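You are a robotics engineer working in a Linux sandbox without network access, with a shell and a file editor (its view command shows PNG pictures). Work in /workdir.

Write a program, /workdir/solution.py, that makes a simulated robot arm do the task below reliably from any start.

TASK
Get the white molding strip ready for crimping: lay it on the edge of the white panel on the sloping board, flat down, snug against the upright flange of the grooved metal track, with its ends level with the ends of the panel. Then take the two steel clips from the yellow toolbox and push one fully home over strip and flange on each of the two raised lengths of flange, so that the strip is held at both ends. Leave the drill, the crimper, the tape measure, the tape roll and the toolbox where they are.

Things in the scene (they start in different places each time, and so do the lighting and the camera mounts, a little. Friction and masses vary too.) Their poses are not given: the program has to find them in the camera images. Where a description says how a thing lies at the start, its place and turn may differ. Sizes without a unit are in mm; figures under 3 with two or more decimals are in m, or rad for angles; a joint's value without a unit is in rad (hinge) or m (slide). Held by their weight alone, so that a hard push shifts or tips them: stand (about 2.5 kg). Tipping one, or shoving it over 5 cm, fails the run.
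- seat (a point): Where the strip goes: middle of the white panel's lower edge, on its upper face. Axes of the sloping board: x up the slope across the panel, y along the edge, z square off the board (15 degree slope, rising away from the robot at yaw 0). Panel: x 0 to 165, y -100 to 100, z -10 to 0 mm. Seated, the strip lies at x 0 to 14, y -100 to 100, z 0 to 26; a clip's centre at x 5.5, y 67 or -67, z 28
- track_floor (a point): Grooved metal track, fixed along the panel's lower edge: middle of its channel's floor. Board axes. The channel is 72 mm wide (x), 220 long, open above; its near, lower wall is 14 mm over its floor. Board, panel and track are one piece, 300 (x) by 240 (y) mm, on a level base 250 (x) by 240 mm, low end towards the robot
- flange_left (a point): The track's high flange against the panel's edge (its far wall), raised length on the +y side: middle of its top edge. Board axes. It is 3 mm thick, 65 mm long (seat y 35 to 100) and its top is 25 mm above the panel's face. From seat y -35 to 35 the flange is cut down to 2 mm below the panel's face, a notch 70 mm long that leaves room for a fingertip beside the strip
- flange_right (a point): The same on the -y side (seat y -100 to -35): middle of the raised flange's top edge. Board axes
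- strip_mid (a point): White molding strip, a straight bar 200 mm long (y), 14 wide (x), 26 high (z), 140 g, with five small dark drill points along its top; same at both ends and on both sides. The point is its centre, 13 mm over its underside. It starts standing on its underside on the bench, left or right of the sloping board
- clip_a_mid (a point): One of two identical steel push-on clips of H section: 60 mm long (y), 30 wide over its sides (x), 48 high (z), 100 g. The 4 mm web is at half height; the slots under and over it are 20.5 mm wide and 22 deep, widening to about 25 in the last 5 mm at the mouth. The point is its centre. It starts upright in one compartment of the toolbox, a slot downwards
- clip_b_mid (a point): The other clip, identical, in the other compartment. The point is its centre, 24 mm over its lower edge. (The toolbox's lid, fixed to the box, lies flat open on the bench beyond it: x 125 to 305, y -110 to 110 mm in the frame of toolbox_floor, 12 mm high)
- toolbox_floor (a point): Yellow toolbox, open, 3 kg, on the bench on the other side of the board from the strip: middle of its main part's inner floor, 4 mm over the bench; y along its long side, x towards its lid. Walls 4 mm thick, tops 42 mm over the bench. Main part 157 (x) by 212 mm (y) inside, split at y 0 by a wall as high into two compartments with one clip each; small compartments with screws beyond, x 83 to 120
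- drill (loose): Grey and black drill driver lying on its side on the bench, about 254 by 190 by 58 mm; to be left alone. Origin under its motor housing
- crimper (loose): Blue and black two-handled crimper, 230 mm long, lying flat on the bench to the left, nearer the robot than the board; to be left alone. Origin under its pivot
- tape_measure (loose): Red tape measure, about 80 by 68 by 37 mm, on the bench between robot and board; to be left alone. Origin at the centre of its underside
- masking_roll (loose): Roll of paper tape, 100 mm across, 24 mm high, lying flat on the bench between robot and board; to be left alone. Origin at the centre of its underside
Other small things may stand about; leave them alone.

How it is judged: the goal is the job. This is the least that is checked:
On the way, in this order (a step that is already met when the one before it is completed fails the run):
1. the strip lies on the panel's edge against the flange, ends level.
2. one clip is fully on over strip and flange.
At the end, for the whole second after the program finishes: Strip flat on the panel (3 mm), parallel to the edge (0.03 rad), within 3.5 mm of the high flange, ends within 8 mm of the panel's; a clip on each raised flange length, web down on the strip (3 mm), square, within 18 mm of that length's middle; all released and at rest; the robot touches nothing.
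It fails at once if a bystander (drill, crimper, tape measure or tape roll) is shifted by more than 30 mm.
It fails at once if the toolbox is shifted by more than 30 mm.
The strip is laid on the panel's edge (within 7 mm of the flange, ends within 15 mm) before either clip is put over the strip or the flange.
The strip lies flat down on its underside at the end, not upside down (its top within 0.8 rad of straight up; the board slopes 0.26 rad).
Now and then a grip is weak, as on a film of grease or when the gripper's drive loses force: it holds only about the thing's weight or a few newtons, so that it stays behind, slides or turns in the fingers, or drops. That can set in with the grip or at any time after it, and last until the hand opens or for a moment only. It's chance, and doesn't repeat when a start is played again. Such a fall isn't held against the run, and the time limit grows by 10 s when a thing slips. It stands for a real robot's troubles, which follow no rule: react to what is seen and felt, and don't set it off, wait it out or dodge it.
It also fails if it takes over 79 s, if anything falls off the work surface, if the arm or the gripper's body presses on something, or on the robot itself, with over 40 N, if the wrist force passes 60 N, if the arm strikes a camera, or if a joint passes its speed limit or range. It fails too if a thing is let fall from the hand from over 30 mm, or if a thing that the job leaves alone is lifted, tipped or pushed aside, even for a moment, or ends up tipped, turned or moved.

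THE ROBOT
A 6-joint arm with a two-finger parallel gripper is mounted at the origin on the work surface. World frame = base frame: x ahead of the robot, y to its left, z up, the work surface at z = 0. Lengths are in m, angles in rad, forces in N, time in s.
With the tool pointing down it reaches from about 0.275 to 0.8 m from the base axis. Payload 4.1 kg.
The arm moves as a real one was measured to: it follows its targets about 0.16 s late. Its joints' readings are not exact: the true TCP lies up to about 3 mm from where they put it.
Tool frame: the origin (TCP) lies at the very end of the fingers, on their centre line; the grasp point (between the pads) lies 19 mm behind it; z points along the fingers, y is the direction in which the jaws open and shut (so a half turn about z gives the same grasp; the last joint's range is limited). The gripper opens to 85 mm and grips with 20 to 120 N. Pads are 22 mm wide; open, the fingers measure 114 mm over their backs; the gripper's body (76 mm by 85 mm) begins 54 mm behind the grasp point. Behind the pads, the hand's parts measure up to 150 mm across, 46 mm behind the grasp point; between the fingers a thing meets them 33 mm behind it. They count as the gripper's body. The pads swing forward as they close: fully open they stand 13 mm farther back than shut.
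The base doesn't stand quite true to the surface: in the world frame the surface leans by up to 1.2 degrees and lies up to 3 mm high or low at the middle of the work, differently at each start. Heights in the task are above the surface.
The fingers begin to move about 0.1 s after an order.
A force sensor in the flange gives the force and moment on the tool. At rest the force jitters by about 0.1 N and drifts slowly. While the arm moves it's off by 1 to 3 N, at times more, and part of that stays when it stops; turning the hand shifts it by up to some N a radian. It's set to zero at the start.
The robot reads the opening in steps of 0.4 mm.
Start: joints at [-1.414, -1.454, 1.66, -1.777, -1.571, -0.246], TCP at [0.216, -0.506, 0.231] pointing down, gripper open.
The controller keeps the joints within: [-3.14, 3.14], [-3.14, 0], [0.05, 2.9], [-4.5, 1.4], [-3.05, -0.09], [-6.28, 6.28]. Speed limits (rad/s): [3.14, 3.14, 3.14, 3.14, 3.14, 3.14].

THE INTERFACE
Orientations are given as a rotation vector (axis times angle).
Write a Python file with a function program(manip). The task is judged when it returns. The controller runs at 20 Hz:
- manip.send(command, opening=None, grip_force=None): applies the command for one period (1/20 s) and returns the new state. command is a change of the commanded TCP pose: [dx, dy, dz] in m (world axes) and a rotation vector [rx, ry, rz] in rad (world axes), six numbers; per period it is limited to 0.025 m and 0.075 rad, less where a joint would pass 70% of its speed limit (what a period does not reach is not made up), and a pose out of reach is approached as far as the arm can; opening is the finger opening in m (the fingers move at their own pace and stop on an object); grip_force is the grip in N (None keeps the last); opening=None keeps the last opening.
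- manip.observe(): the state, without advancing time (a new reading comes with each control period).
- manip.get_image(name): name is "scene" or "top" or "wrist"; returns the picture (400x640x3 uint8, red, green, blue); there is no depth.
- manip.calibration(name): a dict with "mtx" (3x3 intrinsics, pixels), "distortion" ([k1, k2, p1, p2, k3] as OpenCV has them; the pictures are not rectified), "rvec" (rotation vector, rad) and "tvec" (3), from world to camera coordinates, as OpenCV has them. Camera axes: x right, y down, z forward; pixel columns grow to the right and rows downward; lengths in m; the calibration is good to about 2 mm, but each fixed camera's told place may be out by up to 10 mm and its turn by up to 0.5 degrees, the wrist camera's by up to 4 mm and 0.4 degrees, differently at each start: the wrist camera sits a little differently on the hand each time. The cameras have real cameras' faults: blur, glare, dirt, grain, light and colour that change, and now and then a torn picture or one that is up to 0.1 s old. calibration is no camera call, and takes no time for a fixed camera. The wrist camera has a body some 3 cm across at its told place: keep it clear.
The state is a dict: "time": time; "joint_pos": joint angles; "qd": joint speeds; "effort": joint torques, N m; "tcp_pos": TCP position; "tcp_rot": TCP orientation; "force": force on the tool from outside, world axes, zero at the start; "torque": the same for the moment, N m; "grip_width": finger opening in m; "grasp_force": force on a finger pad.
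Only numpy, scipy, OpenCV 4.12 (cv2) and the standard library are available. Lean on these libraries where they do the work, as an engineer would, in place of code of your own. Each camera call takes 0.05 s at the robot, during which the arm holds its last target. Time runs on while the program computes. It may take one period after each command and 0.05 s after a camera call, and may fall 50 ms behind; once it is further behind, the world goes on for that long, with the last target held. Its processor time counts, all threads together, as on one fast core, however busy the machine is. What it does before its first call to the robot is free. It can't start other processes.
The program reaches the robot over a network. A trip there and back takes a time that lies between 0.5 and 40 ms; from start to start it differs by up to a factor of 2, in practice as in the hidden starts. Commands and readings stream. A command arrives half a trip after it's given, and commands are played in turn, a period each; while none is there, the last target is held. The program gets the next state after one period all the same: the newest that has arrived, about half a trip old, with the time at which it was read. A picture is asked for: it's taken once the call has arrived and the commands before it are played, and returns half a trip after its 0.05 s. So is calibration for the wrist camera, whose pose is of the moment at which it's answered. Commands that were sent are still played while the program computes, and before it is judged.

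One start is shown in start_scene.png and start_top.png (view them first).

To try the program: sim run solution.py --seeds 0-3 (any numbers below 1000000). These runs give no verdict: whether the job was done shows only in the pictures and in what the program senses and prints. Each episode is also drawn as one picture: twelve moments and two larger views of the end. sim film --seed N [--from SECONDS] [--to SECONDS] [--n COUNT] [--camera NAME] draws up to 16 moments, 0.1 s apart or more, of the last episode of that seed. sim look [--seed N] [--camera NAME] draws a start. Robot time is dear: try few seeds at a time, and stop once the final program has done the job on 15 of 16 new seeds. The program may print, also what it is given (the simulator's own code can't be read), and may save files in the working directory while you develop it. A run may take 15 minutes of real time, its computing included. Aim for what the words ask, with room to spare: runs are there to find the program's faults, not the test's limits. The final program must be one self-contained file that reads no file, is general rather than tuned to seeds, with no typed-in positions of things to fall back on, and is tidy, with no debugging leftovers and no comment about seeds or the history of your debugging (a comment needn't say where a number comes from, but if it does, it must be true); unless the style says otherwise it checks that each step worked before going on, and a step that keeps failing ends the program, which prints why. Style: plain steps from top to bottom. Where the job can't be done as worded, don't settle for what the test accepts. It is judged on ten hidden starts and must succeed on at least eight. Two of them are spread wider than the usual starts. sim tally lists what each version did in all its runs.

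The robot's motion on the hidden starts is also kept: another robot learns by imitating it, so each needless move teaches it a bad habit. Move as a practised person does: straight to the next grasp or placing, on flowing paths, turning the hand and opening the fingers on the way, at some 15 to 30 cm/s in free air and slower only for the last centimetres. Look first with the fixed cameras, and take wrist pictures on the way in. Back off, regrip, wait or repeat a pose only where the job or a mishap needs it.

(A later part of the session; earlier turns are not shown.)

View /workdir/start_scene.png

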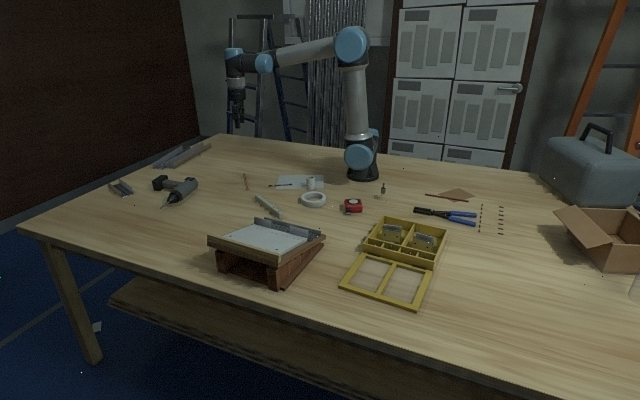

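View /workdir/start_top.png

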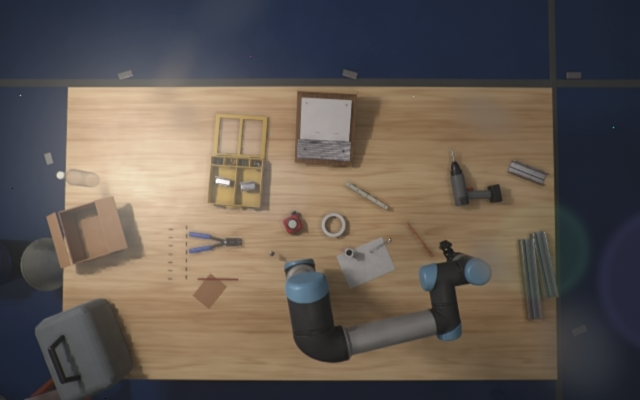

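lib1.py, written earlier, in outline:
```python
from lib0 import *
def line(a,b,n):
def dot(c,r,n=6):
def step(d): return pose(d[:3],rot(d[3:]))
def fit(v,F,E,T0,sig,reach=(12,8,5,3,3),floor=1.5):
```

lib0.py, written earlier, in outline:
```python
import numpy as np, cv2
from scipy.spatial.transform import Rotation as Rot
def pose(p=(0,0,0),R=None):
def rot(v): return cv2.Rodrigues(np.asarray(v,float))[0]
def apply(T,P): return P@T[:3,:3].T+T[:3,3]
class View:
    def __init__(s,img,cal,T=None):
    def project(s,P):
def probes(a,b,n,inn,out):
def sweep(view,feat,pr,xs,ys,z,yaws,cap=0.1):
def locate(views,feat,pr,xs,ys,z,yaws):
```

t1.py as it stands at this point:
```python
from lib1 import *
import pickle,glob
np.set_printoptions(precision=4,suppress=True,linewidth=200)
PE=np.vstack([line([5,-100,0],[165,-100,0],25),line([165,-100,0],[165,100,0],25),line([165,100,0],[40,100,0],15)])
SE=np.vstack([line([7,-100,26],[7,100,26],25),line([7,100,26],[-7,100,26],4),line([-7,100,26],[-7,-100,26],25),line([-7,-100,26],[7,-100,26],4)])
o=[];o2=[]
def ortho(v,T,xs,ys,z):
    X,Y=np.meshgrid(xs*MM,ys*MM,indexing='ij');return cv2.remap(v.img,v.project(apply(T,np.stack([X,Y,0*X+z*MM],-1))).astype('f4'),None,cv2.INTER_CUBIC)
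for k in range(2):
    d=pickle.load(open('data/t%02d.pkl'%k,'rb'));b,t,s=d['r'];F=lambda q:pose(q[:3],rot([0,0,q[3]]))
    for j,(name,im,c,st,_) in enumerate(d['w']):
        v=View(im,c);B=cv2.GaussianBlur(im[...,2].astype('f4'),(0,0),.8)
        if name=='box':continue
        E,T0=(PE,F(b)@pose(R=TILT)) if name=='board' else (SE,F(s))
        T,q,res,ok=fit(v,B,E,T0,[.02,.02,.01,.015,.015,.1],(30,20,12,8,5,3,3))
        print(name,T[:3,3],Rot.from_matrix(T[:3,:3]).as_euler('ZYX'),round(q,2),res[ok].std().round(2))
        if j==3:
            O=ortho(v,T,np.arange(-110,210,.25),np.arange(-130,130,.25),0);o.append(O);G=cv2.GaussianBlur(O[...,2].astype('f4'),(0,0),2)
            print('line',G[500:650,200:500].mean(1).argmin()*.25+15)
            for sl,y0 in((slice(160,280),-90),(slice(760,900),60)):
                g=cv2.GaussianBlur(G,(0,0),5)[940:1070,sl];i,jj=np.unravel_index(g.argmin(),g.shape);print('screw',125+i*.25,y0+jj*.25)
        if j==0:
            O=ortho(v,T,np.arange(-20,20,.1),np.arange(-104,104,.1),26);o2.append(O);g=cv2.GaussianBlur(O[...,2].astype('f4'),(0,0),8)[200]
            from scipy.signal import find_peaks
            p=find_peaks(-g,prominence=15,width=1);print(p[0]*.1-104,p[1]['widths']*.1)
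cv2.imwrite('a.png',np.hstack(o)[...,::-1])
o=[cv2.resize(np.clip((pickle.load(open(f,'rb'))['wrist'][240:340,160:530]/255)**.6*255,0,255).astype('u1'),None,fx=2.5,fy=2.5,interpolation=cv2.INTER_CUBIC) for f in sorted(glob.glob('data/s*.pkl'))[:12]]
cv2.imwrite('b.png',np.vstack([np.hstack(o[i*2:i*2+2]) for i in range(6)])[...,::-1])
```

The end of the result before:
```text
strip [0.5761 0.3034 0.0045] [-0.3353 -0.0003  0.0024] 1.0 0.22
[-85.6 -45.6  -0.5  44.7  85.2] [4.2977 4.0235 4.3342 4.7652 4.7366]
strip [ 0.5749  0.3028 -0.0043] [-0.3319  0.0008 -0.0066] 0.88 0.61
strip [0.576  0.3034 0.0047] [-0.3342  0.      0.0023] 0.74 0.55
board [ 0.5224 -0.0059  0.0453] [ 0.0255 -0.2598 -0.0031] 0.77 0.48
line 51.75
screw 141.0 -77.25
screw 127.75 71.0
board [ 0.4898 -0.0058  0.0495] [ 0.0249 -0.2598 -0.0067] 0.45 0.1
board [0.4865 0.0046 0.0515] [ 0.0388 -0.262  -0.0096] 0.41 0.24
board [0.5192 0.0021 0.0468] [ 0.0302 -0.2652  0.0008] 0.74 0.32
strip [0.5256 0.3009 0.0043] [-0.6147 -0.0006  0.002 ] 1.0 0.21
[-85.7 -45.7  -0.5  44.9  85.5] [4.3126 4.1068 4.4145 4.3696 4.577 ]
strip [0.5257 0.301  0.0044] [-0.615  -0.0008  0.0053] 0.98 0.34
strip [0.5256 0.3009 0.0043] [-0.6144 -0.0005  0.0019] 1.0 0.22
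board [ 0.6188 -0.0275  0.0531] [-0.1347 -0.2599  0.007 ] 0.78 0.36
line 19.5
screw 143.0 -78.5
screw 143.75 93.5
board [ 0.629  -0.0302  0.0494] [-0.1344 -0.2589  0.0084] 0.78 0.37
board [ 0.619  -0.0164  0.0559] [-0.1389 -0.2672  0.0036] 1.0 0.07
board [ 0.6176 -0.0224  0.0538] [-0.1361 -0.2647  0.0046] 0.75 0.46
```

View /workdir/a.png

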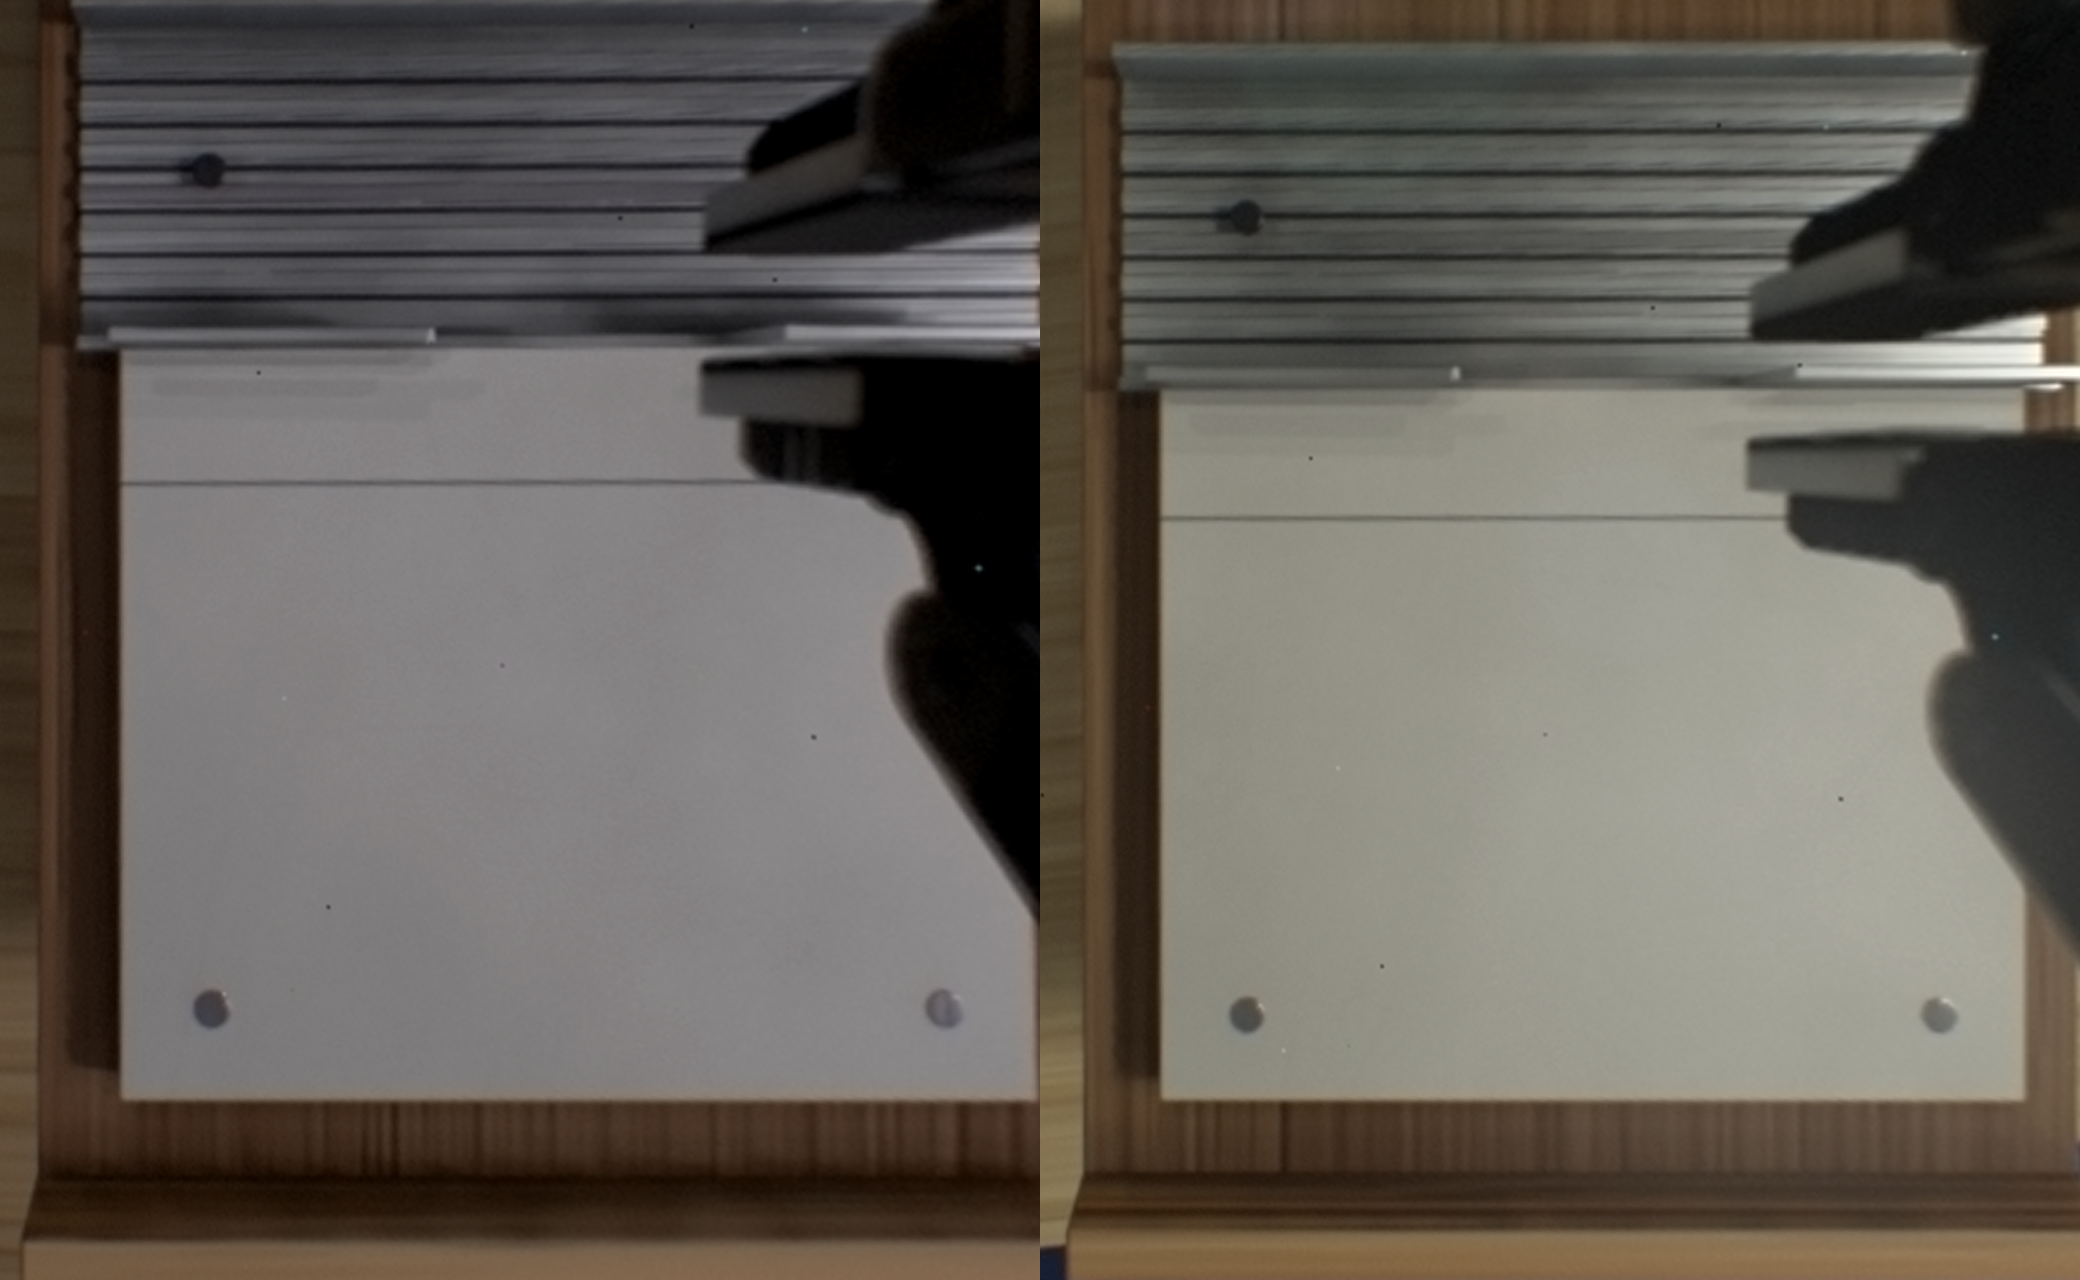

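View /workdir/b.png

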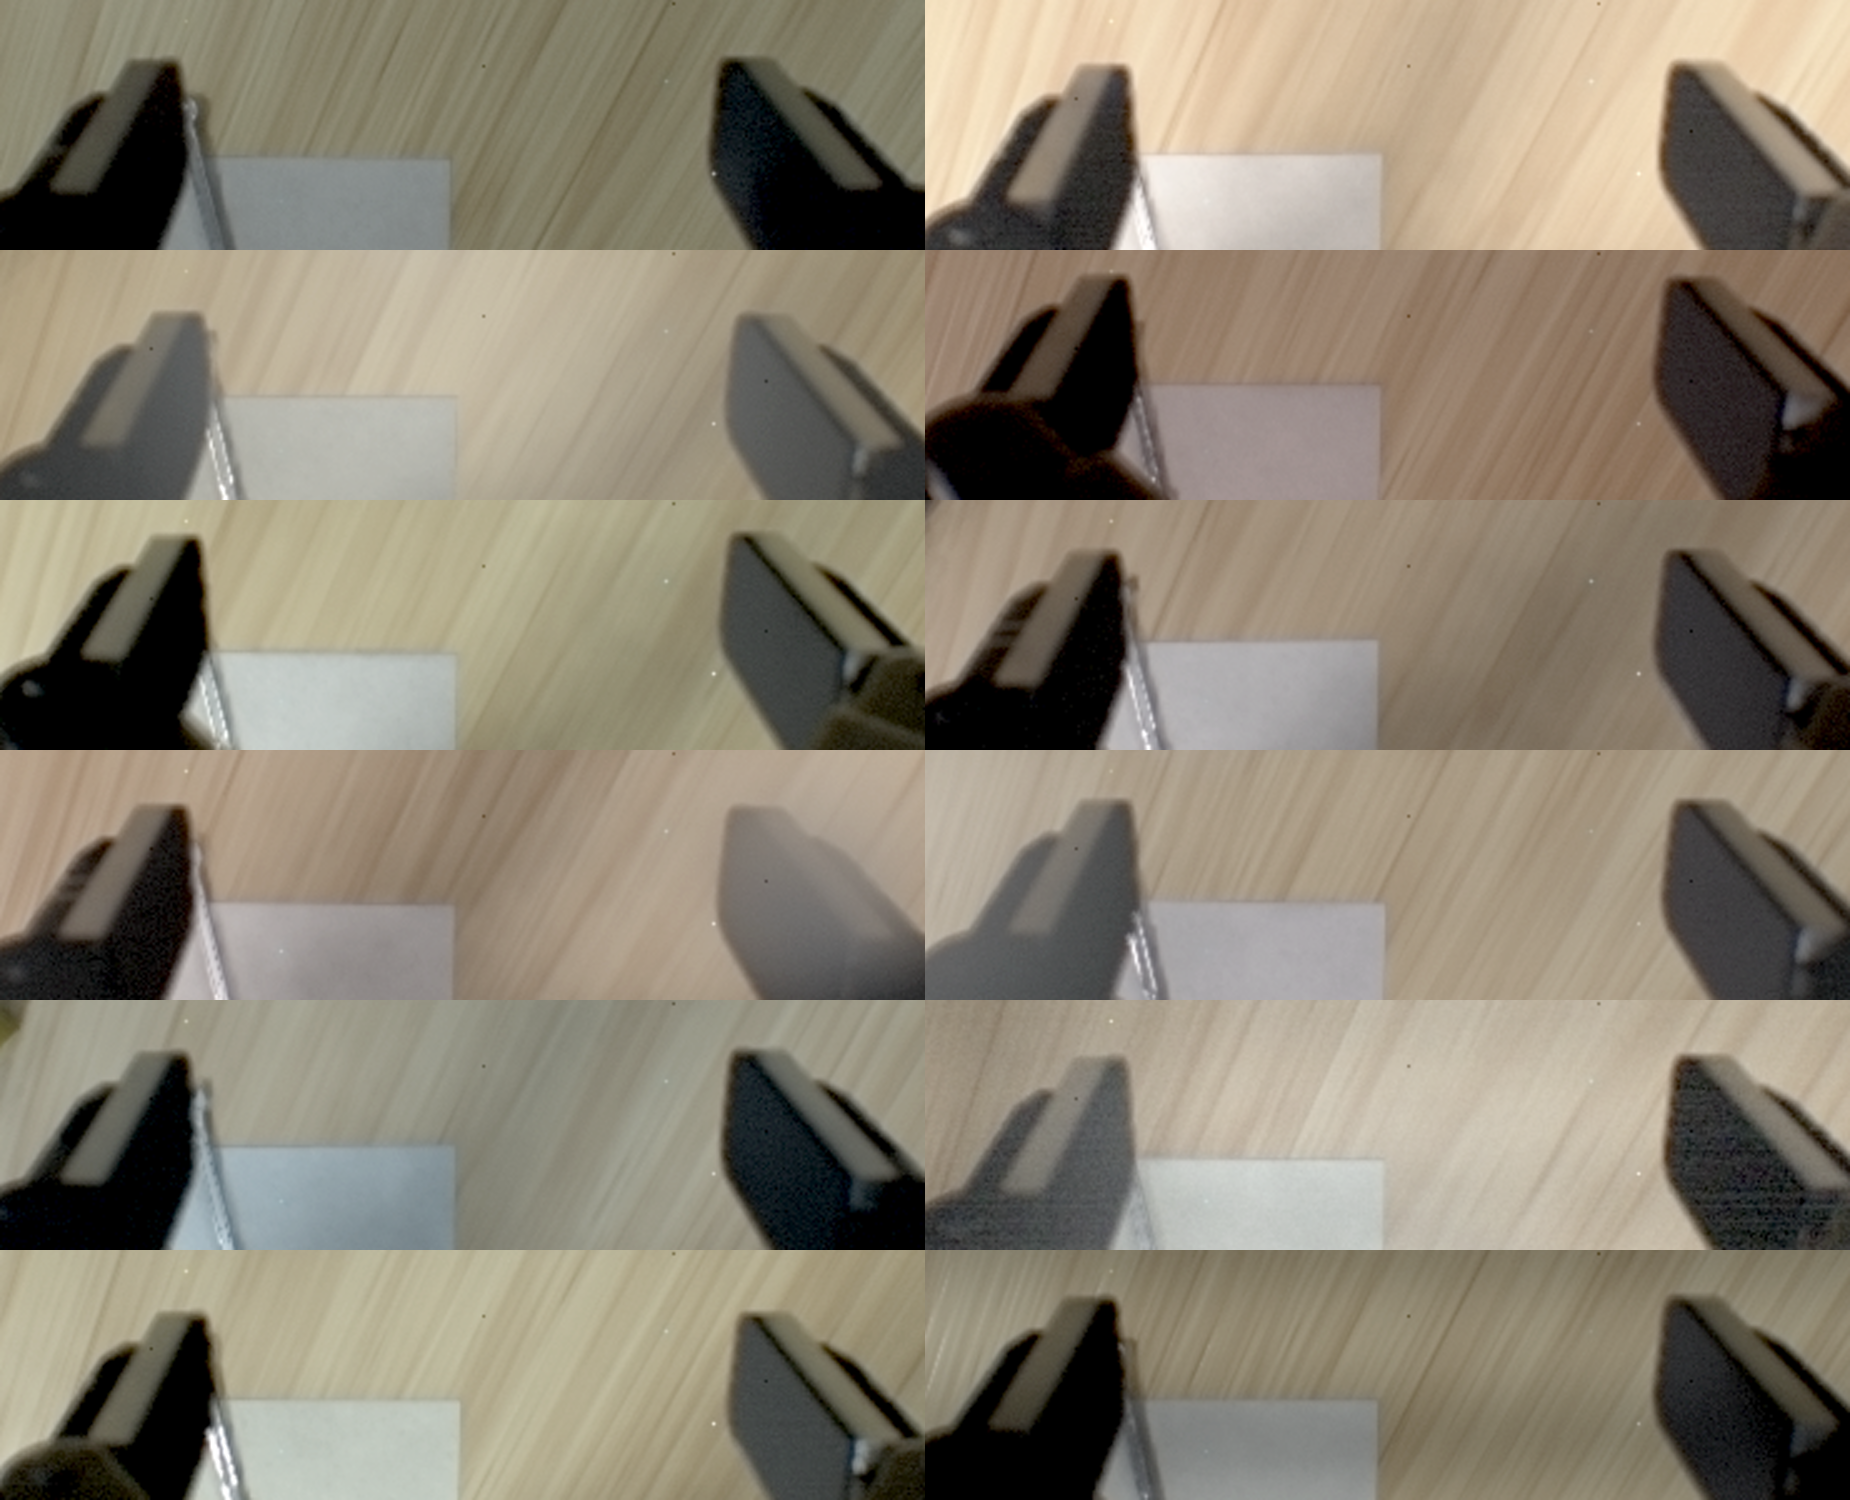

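```bash
cd /workdir; sed -i 's/T,q,res,ok=fit(v,B,E,T0,\[.02,.02,.01,.015,.015,.1\],(30,20,12,8,5,3,3))/T,q,res,ok=max((fit(v,B,E,pose([dx,0,dz])@T0,[.02,.02,.02,.015,.015,.1],(20,12,8,5,3,3)) for dz in(0,.01,.02,.03,.04) for dx in (-.015,0,.015)),key=lambda r:r[1])/; s/line(\[165,100,0\],\[40,100,0\],15)/line([165,100,0],[40,100,0],15),line([0,0,0],[0,-100,0],10)/' t1.py; python3 t1.py
cat > t2.py <<'E'
from lib1 import *
import pickle,glob
np.set_printoptions(precision=4,suppress=True,linewidth=200)
def FE(w,z):
    E=[]
    for s in(1,-1):
        segs=[([-9,w,z],[9,w,z],10),([11,w+1,z],[11,w+6,z],6),([-11,w,z-22],[-11,w,z-3],8)]
        for a,b,n in segs:
            a=np.array(a)*[1,s,1];b=np.array(b)*[1,s,1]
            E.append(line(a,b,n) if s<0 else line(b,a,n))
    return np.vstack(E)
o=[];A=[]
for f in sorted(glob.glob('data/[st]*.pkl')):
    d=pickle.load(open(f,'rb'));v=View(d['wrist'],d['wrist_c']);H=pose(d['s']['tcp_pos'],rot(d['s']['tcp_rot']))
    E=FE(42.75,-13);E[:,3:]*=-1
    G=cv2.GaussianBlur(v.img[...,0].astype('f4'),(0,0),1)
    T,q,res,ok=fit(v,G,E,H,[.004,.004,.004,1e-5,1e-5,1e-5],(16,10,5,3,3))
    t=(np.linalg.inv(H)@T)[:3,3]*1e3;A.append(t);print(t,round(q,2),res[ok].std().round(2));o.append(draw(v,E,T,3)[720:1020,540:1500])
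print(np.mean(A,0),np.std(A,0))
cv2.imwrite('b.png',np.vstack([np.hstack(o[i*2:i*2+2]) for i in range(4)])[...,::-1])
print(np.linalg.inv(H)@np.linalg.inv(v.W))
E
python3 t2.py
```

View /workdir/b.png

```text
strip [0.5761 0.3034 0.0046] [-0.3352 -0.0003  0.0019] 1.0 0.21
[-85.6 -45.6  -0.5  44.7  85.2] [4.2956 4.0223 4.3342 4.7655 4.739 ]
strip [ 0.5749  0.3028 -0.0044] [-0.3319  0.0008 -0.006 ] 0.88 0.61
strip [0.5759 0.3033 0.0046] [-0.3344 -0.0002  0.0002] 0.78 3.7
board [ 0.4923 -0.0037  0.0723] [ 0.0281 -0.2605  0.0015] 0.88 0.17
line 29.5
screw 144.25 -80.25
screw 144.5 78.25
board [ 0.4805 -0.0023  0.0799] [ 0.0256 -0.2634 -0.0009] 0.98 0.28
board [ 0.481  -0.011   0.0806] [ 0.0302 -0.2733  0.0026] 1.0 0.18
board [ 0.4687 -0.0095  0.0921] [ 0.0301 -0.2666  0.0005] 0.88 0.25
strip [0.5256 0.3009 0.0043] [-0.6147 -0.0006  0.0016] 1.0 0.21
[-85.7 -45.7  -0.5  44.9  85.5] [4.3111 4.1054 4.4147 4.3696 4.5786]
strip [0.5257 0.301  0.0044] [-0.6152 -0.0007  0.0048] 0.98 0.37
strip [0.5256 0.3009 0.0044] [-0.6144 -0.0003  0.0014] 1.0 0.22
board [ 0.6034 -0.0236  0.0681] [-0.1326 -0.2629  0.0109] 0.88 0.39
line 29.75
screw 144.75 -80.0
screw 145.25 79.25
board [ 0.5928 -0.0202  0.0767] [-0.1338 -0.261   0.0091] 1.0 0.12
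board [ 0.604  -0.0224  0.0681] [-0.1372 -0.2656  0.0055] 0.98 0.52
board [ 0.5911 -0.024   0.079 ] [-0.1355 -0.2641  0.0055] 0.92 0.15
[-2.6299 -3.6831 -1.2242] 0.83 0.86
[-3.2779  0.2848 -1.7257] 0.81 1.09
[-3.4311 -0.5055 -0.5177] 0.75 0.96
[1.9501 0.2366 1.3506] 0.73 0.85
[-0.1975 -0.9336  2.5849] 0.73 0.98
[-0.6084 -1.022  -2.5731] 0.79 0.91
[-1.6401 -2.4544 -1.6128] 0.92 0.62
[-1.1832  0.8852 -1.1505] 0.71 0.85
[-1.0018 -2.1807 -1.8986] 0.79 0.98
[-1.2908  0.3754 -3.1779] 0.79 0.9
[-4.4686  0.4206  0.986 ] 0.62 1.06
[ 0.2648 -1.3025 -3.1004] 0.79 1.0
[-3.2034 -3.7203  0.8713] 0.83 0.96
[-1.1349  1.247  -2.1499] 0.69 0.98
[-3.0703  0.1898 -0.7173] 0.65 0.99
[-0.3442 -4.5997 -3.0816] 0.75 0.96
[-0.6084 -1.022  -2.5731] 0.79 0.91
[-3.4311 -0.5055 -0.5177] 0.75 0.96
[-1.6281 -1.0161 -1.1238] [1.598  1.6458 1.6268]
[[-0.0005 -0.96   -0.2799  0.072 ]
 [ 1.     -0.0006  0.0004 -0.0117]
 [-0.0006 -0.2799  0.96   -0.1434]
 [ 0.      0.      0.      1.    ]]
```

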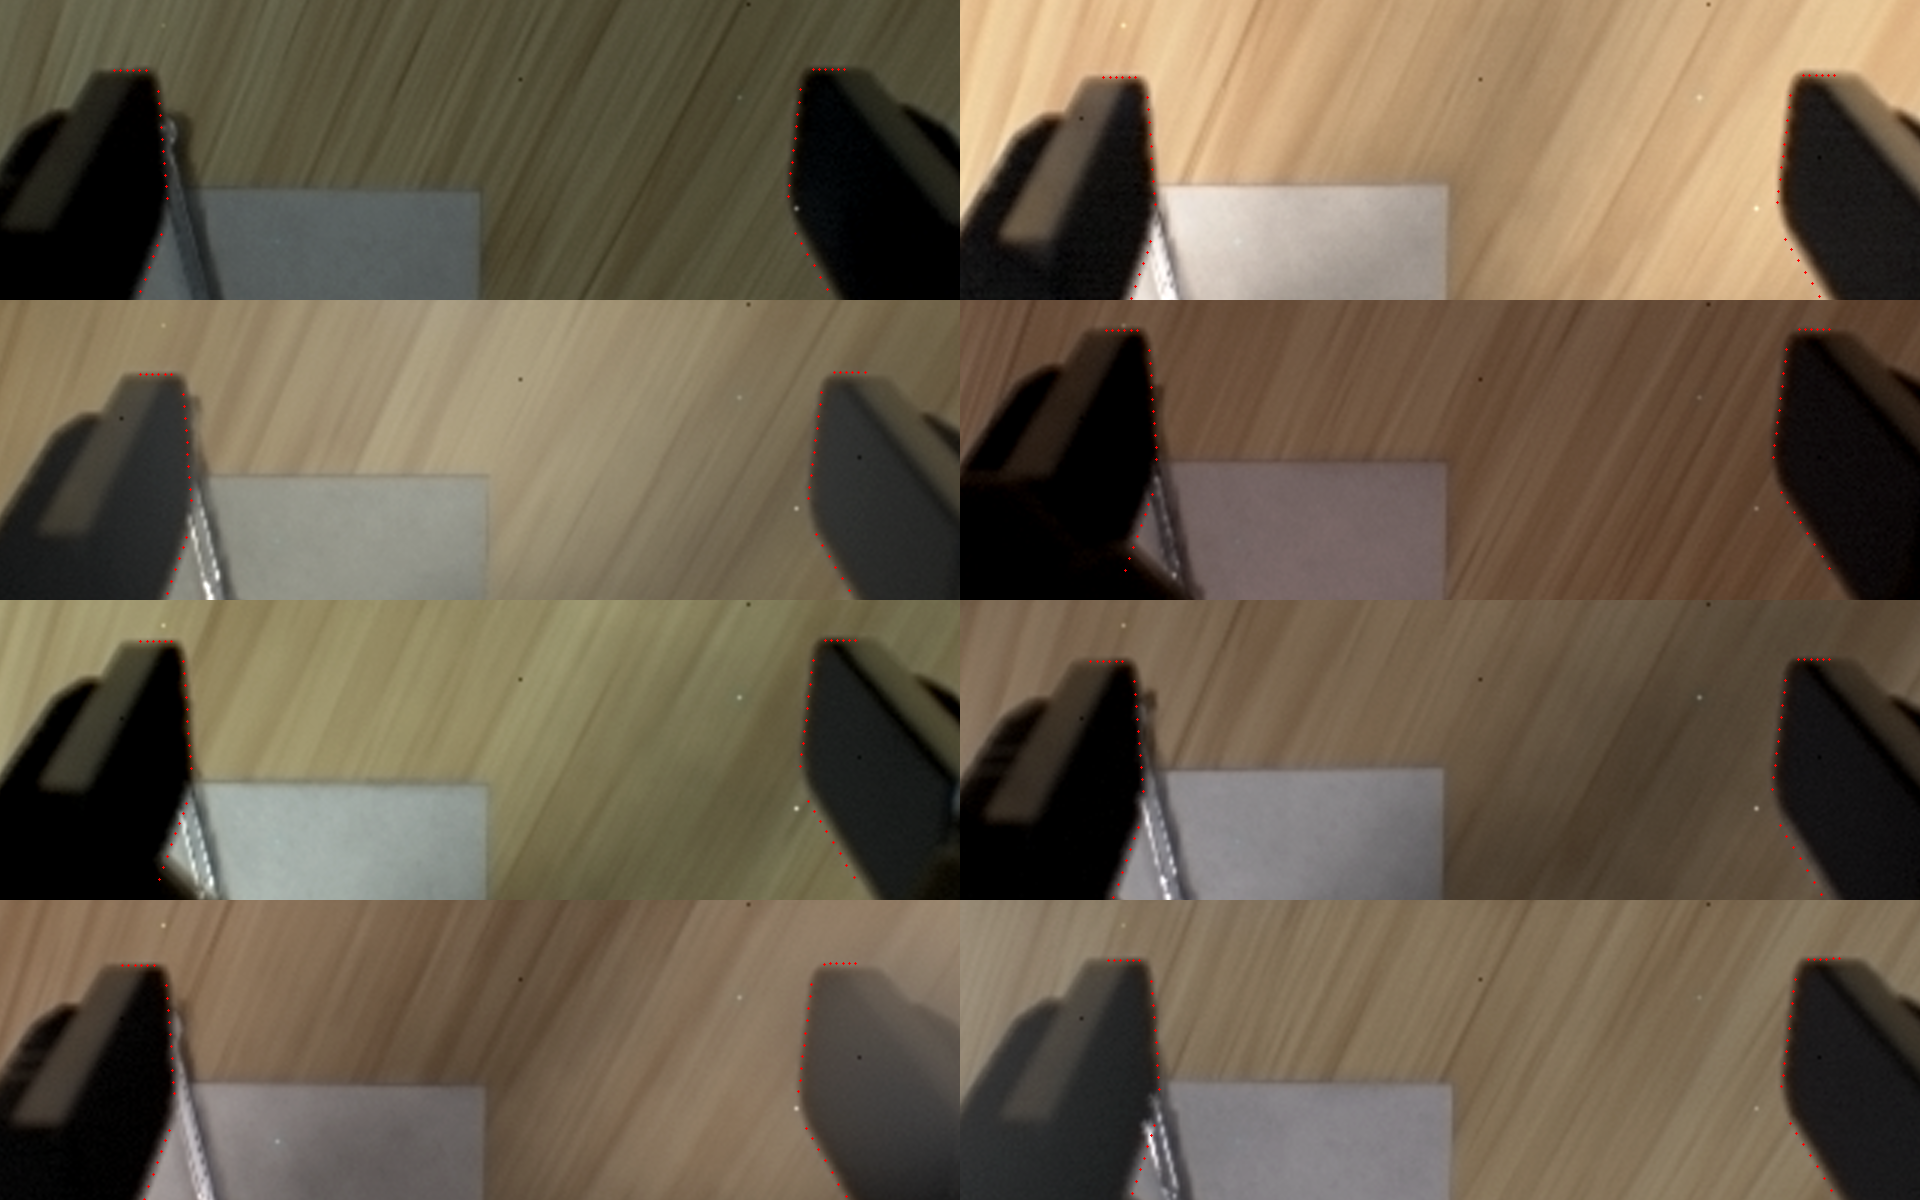

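```bash
cd /workdir; cat > solution.py <<'E'
"""Lay the molding strip against the track's flange and push a clip over each end."""
from collections import deque

import cv2
import numpy as np

cv2.setNumThreads(1)
MM = 1e-3
PERIOD = 0.05


class Failure(Exception):
    """A step that cannot be completed."""


# ---------------------------------------------------------------- geometry

def rot(v):
    return cv2.Rodrigues(np.asarray(v, float))[0]


def rotvec(R):
    return cv2.Rodrigues(np.ascontiguousarray(R))[0].ravel()


def pose(p=(0, 0, 0), R=np.eye(3)):
    T = np.eye(4)
    T[:3, :3], T[:3, 3] = R, p
    return T


def shift(x=0.0, y=0.0, z=0.0):
    """A translation given in mm."""
    return pose(np.array([x, y, z]) * MM)


def twist(d):
    return pose(d[:3], rot(d[3:]))


def apply(T, P):
    return P @ T[:3, :3].T + T[:3, 3]


inv = np.linalg.inv
TILT = pose(R=rot([0, -np.radians(15), 0]))
DOWN = pose(R=np.array([[0, -1, 0], [-1, 0, 0], [0, 0, -1.0]]))
SEAT_HEIGHT = 72


def line(a, b, n):
    a, b = np.array(a, float), np.array(b, float)
    u = (np.arange(n)[:, None] + 0.5) / n
    return np.hstack([(a + u * (b - a)) * MM, np.tile((b - a) / np.linalg.norm(b - a), (n, 1))])


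def dot(centre, radius, n=6):
    a = np.arange(n) * 2 * np.pi / n
    return np.c_[(np.array(centre) + radius * np.c_[np.cos(a), np.sin(a), 0 * a]) * MM,
                 np.sin(a), -np.cos(a), 0 * a]


def probes(edges, inner, outer):
    left = np.cross([0, 0, 1], edges[:, 3:]) * MM
    return np.stack([edges[:, :3] + inner * left, edges[:, :3] - outer * left], 1)


def outline(x, y, z, nx, ny):
    return np.vstack([line([x, -y, z], [x, y, z], ny), line([x, y, z], [-x, y, z], nx),
                      line([-x, y, z], [-x, -y, z], ny), line([-x, -y, z], [x, -y, z], nx)])


PANEL_RIM = np.vstack([line([20, -100, 0], [165, -100, 0], 20), line([165, -100, 0], [165, 100, 0], 24),
                       line([165, 100, 0], [20, 100, 0], 20)])
PANEL = np.vstack([PANEL_RIM, line([29.3, -95, 0], [29.3, 95, 0], 16), line([30.7, 95, 0], [30.7, -95, 0], 16),
                   dot([145, 80, 0.5], 4, 8), dot([145, -80, 0.5], 4, 8)])
DRILL_POINTS = np.vstack([dot([0, y, 13], 2.2) for y in (-85, -45, 0, 45, 85)])
STRIP = np.vstack([outline(7, 100, 13, 5, 20), DRILL_POINTS])
CLIP = np.vstack([line([15, -30, 24], [15, 30, 24], 14), line([-15, 30, 24], [-15, -30, 24], 14),
                  line([9, 30, 2], [-9, 30, 2], 7), line([-9, -30, 2], [9, -30, 2], 7)])
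FINGERTIPS = np.vstack([line([9, -42.75, -13], [-9, -42.75, -13], 10), line([-9, 42.75, -13], [9, 42.75, -13], 10),
                        line([11, -48.75, -13], [11, -43.75, -13], 6), line([11, 43.75, -13], [11, 48.75, -13], 6)])

import lib0


class View:
    def __init__(self, image, calibration, camera=None):
        self.image = image
        self.K, self.distortion = calibration["mtx"], calibration["distortion"]
        self.world = pose(calibration["tvec"], rot(calibration["rvec"])) if camera is None else inv(camera)
        smooth = cv2.GaussianBlur(image.astype(np.float32), (0, 0), 0.9)
        r, g, b = cv2.split(smooth)
        lr, lg, lb = (cv2.log(c + 10) for c in (r, g, b))
        self.maps = {"red": r, "blue": b, "white": lb, "pale": lb - lr, "yellow": lg - lb}

    def project(self, P):
        Q = apply(self.world, P)
        z = np.maximum(Q[..., 2], 1e-3)
        x, y = Q[..., 0] / z, Q[..., 1] / z
        r = np.minimum(x * x + y * y, 1.5)
        k1, k2, p1, p2, k3 = self.distortion
        g = 1 + r * (k1 + r * (k2 + r * k3))
        return np.stack([self.K[0, 0] * (x * g + 2 * p1 * x * y + p2 * (r + 2 * x * x)) + self.K[0, 2],
                         self.K[1, 1] * (y * g + p1 * (r + 2 * y * y) + 2 * p2 * x * y) + self.K[1, 2]], -1)

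    def sample(self, name, uv):
        return cv2.remap(self.maps[name], uv.astype(np.float32), None, cv2.INTER_LINEAR,
                         borderMode=cv2.BORDER_REPLICATE)


def sweep(view, name, pairs, frame, xs, ys, yaws, full):
    pitch = xs[1] - xs[0]
    m = int(np.linalg.norm(pairs[..., :2], axis=-1).max() / pitch) + 2
    X, Y = np.meshgrid(xs[0] + pitch * np.arange(-m, len(xs) + m),
                       ys[0] + pitch * np.arange(-m, len(ys) + m), indexing="ij")
    levels = np.round(pairs[..., 2] / (2 * pitch)).astype(int)
    planes = {k: view.sample(name, view.project(apply(frame, np.dstack([X, Y, 0 * X + 2 * pitch * k])))) / full
              for k in np.unique(levels)}
    windows = {k: np.lib.stride_tricks.sliding_window_view(p, (len(xs), len(ys))) for k, p in planes.items()}
    cells = np.stack([np.round((pairs @ rot([0, 0, a]).T)[..., :2] / pitch).astype(int) + m for a in yaws], -1)
    score = 0
    for (a, b), (ka, kb) in zip(cells, levels):
        score = score + np.clip(windows[ka][a[0], a[1]] - windows[kb][b[0], b[1]], -1, 1)
    return score / len(pairs)


def search(view, name, pairs, guess, reach, turn, heights=(0,), full=0.3):
    grid = np.arange(-reach, reach + 1, 2) * MM
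    step = 3 * MM / np.abs(pairs[..., :2]).max()
    yaws = np.arange(-round(turn / step), round(turn / step) + 1) * step
    score = np.stack([sweep(view, name, pairs, guess @ shift(z=h), grid, grid, yaws, full) for h in heights])
    h, k, i, j = np.unravel_index(score.argmax(), score.shape)
    return guess @ pose([grid[i], grid[j], heights[h] * MM], rot([0, 0, yaws[k]])), score.max()


def fit(view, name, edges, guess, sigma, reaches=(8, 5, 3, 3), floor=1.0):
    d, sigma, P = np.zeros(6), np.array(sigma, float), edges[:, :3]
    for r in reaches:
        T = guess @ twist(d)
        uv = view.project(apply(T, P))
        t = view.project(apply(T, P + edges[:, 3:] * 1e-4)) - uv
        n = np.c_[t[:, 1], -t[:, 0]] / np.linalg.norm(t, axis=1, keepdims=True)
        o = np.arange(-r, r + 1)
        profile = view.sample(name, uv[:, None] + np.arange(-r - 2, r + 3)[:, None] * n[:, None])
        g = (profile[:, 2:] - profile[:, :-2]) / 2
        peak = (g[:, 1:-1] >= g[:, :-2]) & (g[:, 1:-1] > g[:, 2:]) & (g[:, 1:-1] > floor)
        k = (g[:, 1:-1] * peak * np.exp(-0.5 * (o / r) ** 2)).argmax(1)
        i = np.arange(len(k))
        seen = (uv > 3).all(1) & (uv < [636, 396]).all(1)
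        found = peak[i, k] & seen
        a, b, c = g[i, k], g[i, k + 1], g[i, k + 2]
        e = np.where(found, o[k] + 0.5 * (a - c) / np.minimum(a - 2 * b + c, -1e-6), 0)
        J = np.stack([((view.project(apply(guess @ twist(d + h * 1e-5), P)) - uv) * n).sum(1) / 1e-5
                      for h in np.eye(6)], 1)
        change = np.zeros(6)
        for scale in (r / 1.5, r / 2, r / 3, r / 3):
            w = found / (1 + ((e - J @ change) / scale) ** 2) ** 2
            change = np.linalg.solve((J.T * w) @ J + np.diag(sigma ** -2), (J.T * w) @ e - d / sigma ** 2)
        d += change
    return guess @ twist(d), (found & (np.abs(e - J @ change) < 1.3)).sum() / max(seen.sum(), 1)


class Arm:
    def __init__(self, manip):
        self.manip = manip
        self.state = manip.observe()
        self.command = self.tcp()
        self.recent = deque([self.command] * 7, 7)

    def tcp(self):
        return pose(self.state["tcp_pos"], rot(self.state["tcp_rot"]))

    def send(self, T, opening=None, force=None):
        delta = np.r_[T[:3, 3] - self.command[:3, 3], rotvec(T[:3, :3] @ self.command[:3, :3].T)]
        self.state = self.manip.send(delta, opening=opening, grip_force=force)
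        self.command = T

    def feed(self, T, opening=None):
        self.recent.append(T)
        mean = np.mean(self.recent, 0)
        u, _, vt = np.linalg.svd(mean[:3, :3])
        self.send(pose(mean[:3, 3], u @ vt), opening)

    def move(self, goal, speed=0.3, opening=None):
        start = self.recent[-1]
        dp, dr = goal[:3, 3] - start[:3, 3], rotvec(goal[:3, :3] @ start[:3, :3].T)
        n = max(1, int(np.ceil(max(np.linalg.norm(dp) / speed, np.linalg.norm(dr) / 1.0) / PERIOD)))
        for k in range(1, n + 1):
            self.feed(pose(start[:3, 3] + dp * k / n, rot(dr * k / n) @ start[:3, :3]), opening)

    def finish(self):
        for _ in range(len(self.recent) - 1):
            self.feed(self.recent[-1])

    def hold(self, n, opening=None, force=None):
        for _ in range(n):
            self.send(self.command, opening, force)

    def touch(self, direction, travel, threshold, speed=0.008):
        zero = self.state["force"] @ direction
        for _ in range(int(travel * MM / speed / PERIOD)):
            self.send(pose(direction * speed * PERIOD) @ self.command)
            if zero - self.state["force"] @ direction > threshold:
                self.send(pose(direction * (direction @ (self.state["tcp_pos"] - self.command[:3, 3]))) @ self.command)
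                break
        self.recent.extend([self.command] * 7)


def program(manip):
    arm = Arm(manip)
    cal = manip.calibration("wrist")
    mount = inv(arm.tcp()) @ inv(pose(cal["tvec"], rot(cal["rvec"])))
    v = View(manip.get_image("wrist"), cal, mount)
    T, q = fit(v, "red", FINGERTIPS, np.eye(4), [.004] * 3 + [1e-5] * 3, (16, 10, 5, 3, 3))
    print('mount', T[:3, 3], q)
    mount = inv(T) @ mount

    def look():
        im = manip.get_image("wrist")
        arm.state = manip.observe()
        return View(im, cal, arm.tcp() @ mount)

    def approach(T, h, opening=None):
        arm.move(T @ shift(z=h + 45) @ DOWN, opening=opening)
        arm.move(T @ shift(z=h + 14) @ DOWN, 0.2)
        arm.move(T @ shift(z=h) @ DOWN, 0.03)
        return look()

    def show(n, T, q):
        print(n, round(arm.state['time'], 2), T[:3, 3].round(4), rotvec(T[:3, :3]).round(3), round(q, 2))

    (b, t, s), _ = lib0.survey([lib0.View(manip.get_image(n), manip.calibration(n)) for n in ("top", "scene")])
    F = lambda q: pose(q[:3], rot([0, 0, q[3]]))
    board, box, strip = F(b) @ shift(-4, 0, SEAT_HEIGHT - 50) @ TILT, F(t), F(s) @ shift(z=13)
    v = approach(strip, 90, 0.045)
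    strip, q = search(v, "white", probes(STRIP[:50], 3, 4), strip, 30, 0.12); show('strip', strip, q)
    strip, q = fit(v, "blue", STRIP, strip, [.01, .01, .01, .01, .01, .1]); show('strip', strip, q)
    arm.move(strip @ shift(z=30) @ DOWN, 0.2)
    arm.move(strip @ shift(z=-6) @ DOWN, 0.12)
    arm.finish(); arm.hold(3); look()
    arm.hold(14, 0.0, 60); look()
    arm.move(strip @ shift(z=135) @ DOWN)
    v = approach(board @ shift(12), 62)
    board, q = search(v, "white", probes(PANEL_RIM[::2], 4, 4), board, 30, 0.1, (-10, 0, 10)); show('board', board, q)
    board, q = fit(v, "blue", PANEL, board, [.01, .01, .01, .01, .01, .1], (14, 8, 5, 3, 3)); show('board', board, q)
    arm.move(board @ shift(12, 0, 42) @ DOWN, 0.1)
    arm.move(board @ shift(11, 0, 11) @ DOWN, 0.08)
    arm.finish(); arm.hold(3); look()
    arm.touch(-board[:3, 0], 9, 3); arm.hold(5); print('side', (inv(board) @ arm.tcp())[:3, 3] / MM)
    arm.touch(-board[:3, 2], 9, 4); arm.hold(5); print('down', (inv(board) @ arm.tcp())[:3, 3] / MM)
    board = board @ shift((inv(board) @ arm.tcp())[0, 3] / MM - 7)
    arm.hold(8, 0.04); look()
    bench = board @ inv(TILT) @ shift(z=-SEAT_HEIGHT)
    side = np.sign(box[1, 3] - board[1, 3])
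    for y, c in ((-side * 67, -side * 54), (side * 67, side * 54)):
        arm.move(arm.command @ shift(z=-80), opening=0.055)
        clip = box @ shift(0, c, 28)
        v = approach(clip, 80)
        clip, q = search(v, "pale", probes(CLIP, 5, 4), clip, 44, 0.6, full=0.6); show('clip', clip, q)
        clip, q = fit(v, "pale", CLIP, clip, [.01, .01, .005, .01, .01, .2], floor=0.02); show('clip', clip, q)
        arm.move(clip @ shift(z=45) @ DOWN, 0.15)
        arm.move(clip @ shift(z=-2) @ DOWN, 0.1)
        arm.finish(); arm.hold(3); look()
        arm.hold(12, 0.0, 60); look()
        arm.move(clip @ shift(z=120) @ DOWN)
        v = approach(board @ shift(5.5, y), 70)
        B, q = fit(v, "blue", PANEL, board, [.003, .003, .003, .005, .005, .01]); show('board', inv(board) @ B, q)
        arm.move(board @ shift(5.5, y, 54) @ DOWN, 0.08)
        arm.finish()
        arm.touch(-board[:3, 2], 22, 6, 0.03); print('mid', (inv(board) @ arm.tcp())[:3, 3] / MM)
        arm.touch(-board[:3, 2], 12, 6); arm.hold(5); print('down', (inv(board) @ arm.tcp())[:3, 3] / MM)
        look(); arm.hold(8, 0.055); look()
    arm.move(board @ shift(5.5, 0, 130) @ DOWN); arm.finish(); arm.hold(3); look()
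E
cat > wrap.txt <<'E'

import pickle as _pk, os as _os, sys as _sys, traceback as _tb
_prog=program
class _M:
    def __init__(s,m): s.m=m;s.L=[];s.I=[];s.C={}
    def send(s,c,opening=None,grip_force=None):
        r=s.m.send(c,opening=opening,grip_force=grip_force);s.L.append((r,np.array(c),opening));return r
    def observe(s): return s.m.observe()
    def get_image(s,n):
        r=s.m.get_image(n);s.I.append((n,r,s.m.observe()));return r
    def calibration(s,n):
        r=s.m.calibration(n);s.C.setdefault(n,r);return r
_calls=[]
def _rec(name):
    f=globals()[name]
    def g(*a,**k):
        r=f(*a,**k);_calls.append((name,len(_m.I)-1,a[0].world if hasattr(a[0],'world') else None,a[1:],k,r));return r
    globals()[name]=g
_rec('fit');_rec('search')
def program(manip):
    global _m
    _m=_M(manip)
    try: _prog(_m)
    except Exception: print(_tb.format_exc())
    finally:
        n='data/r%s_%d.pkl'%(_TAG,int(abs(_m.C['top']['tvec'][0])*1e7)%10000)
        _pk.dump(dict(L=_m.L,I=_m.I,C=_m.C,calls=_calls),open(n,'wb'));print(n)
E
(cat lib0.py; echo "import types; lib0=types.SimpleNamespace(survey=survey,View=View)") > /dev/null
cat > go.sh <<'E'
#!/bin/bash
(cat solution.py wrap.txt; echo "_TAG='$1'") > dev.py; sim run dev.py --seeds $2
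E
chmod +x go.sh; sed -i 's/^import lib0/import sys; sys.path.insert(0,"\/workdir"); import lib0/' solution.py; ./go.sh a 2-3
```

```text
seed 2: ran (32.76 s, 0.23 s of it while the program computed)
  peaks (forces smoothed over 0.04 s; joint_speed as a share of its limit): {'wrist_N': 14.19, 'joint_speed': 0.37}
  printed:
    mount [-0.00424835 -0.00013265  0.00059812] 0.90625
    strip 4.09 [0.5236 0.3009 0.013 ] [ 0.     0.    -0.631] 0.98
    strip 4.09 [0.5228 0.2975 0.0164] [ 0.008 -0.003 -0.616] 0.99
    board 8.33 [ 0.5964 -0.0242  0.0699] [-0.022 -0.261 -0.131] 0.82
    board 8.33 [ 0.6027 -0.0275  0.0678] [-0.008 -0.259 -0.132] 0.77
    side [ 6.86974259  0.02986713 11.07582315]
    down [ 7.0193486  -0.05629402  6.51596944]
    clip 14.07 [ 0.4864 -0.3367  0.028 ] [ 0.    0.   -0.56] 0.97
    clip 14.07 [ 0.4877 -0.3357  0.029 ] [ 0.003 -0.002 -0.584] 0.9
    board 18.62 [ 0.0003 -0.     -0.    ] [ 0.001 -0.001  0.001] 0.96
    mid [ 5.37521077 67.00017069 37.65241523]
    down [ 5.70768352 66.98319695 32.60574858]
    clip 23.62 [ 0.4325 -0.4304  0.028 ] [ 0.     0.    -0.295] 0.95
    clip 23.62 [ 0.4327 -0.4276  0.0267] [ 0.003 -0.    -0.338] 0.98
    board 28.12 [-0.0003  0.0003 -0.0006] [ 0.001  0.    -0.   ] 0.67
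    mid [  5.38929577 -66.98035764  37.66503677]
    down [  5.64552488 -67.06861061  31.12444854]
    data/ra_9074.pkl
seed 3: ran (31.96 s, 0.2 s of it while the program computed)
  peaks (forces smoothed over 0.04 s; joint_speed as a share of its limit): {'wrist_N': 36.53, 'joint_speed': 0.31}
  printed:
    mount [-0.00069234 -0.00096497 -0.00242129] 1.0
    strip 4.1 [0.5736 0.3028 0.013 ] [ 0.     0.    -0.339] 1.0
    strip 4.1 [0.5746 0.3029 0.0137] [ 0.008 -0.002 -0.335] 0.99
    board 8.45 [ 0.4962 -0.006   0.0649] [-0.005 -0.262  0.035] 0.82
    board 8.45 [ 0.4922 -0.0041  0.0673] [ 0.003 -0.267  0.025] 0.74
    side [ 6.62881179e+00 -2.16299174e-04  1.10491399e+01]
    down [ 6.85806105 -0.07833158  4.83507319]
    clip 14.39 [ 0.4703 -0.2701  0.028 ] [ 0.     0.    -0.348] 1.0
    clip 14.39 [ 0.4701 -0.2692  0.0349] [ 0.     0.001 -0.407] 0.98
    board 18.63 [ 0.0004 -0.0008  0.0001] [ 0.003 -0.003  0.003] 0.94
    mid [ 5.40320309 67.01180982 37.68634768]
    down [ 5.7605506  66.93147004 36.18934504]
    clip 23.27 [ 0.4411 -0.3721  0.028 ] [ 0.     0.    -0.348] 1.0
    clip 23.27 [ 0.4426 -0.3721  0.0321] [ 0.004 -0.001 -0.3  ] 1.0
    board 27.47 [-0.0002 -0.0005  0.0001] [ 0.002 -0.001  0.002] 0.65
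    mid [  5.40679432 -66.97113173  37.68586107]
    down [  5.82094703 -67.16460261  33.56147047]
    data/ra_6848.pkl
seed 2 drawn, picture: /workdir/pics/film_20_2.png
seed 3 drawn, picture: /workdir/pics/film_20_3.png
2 run
```

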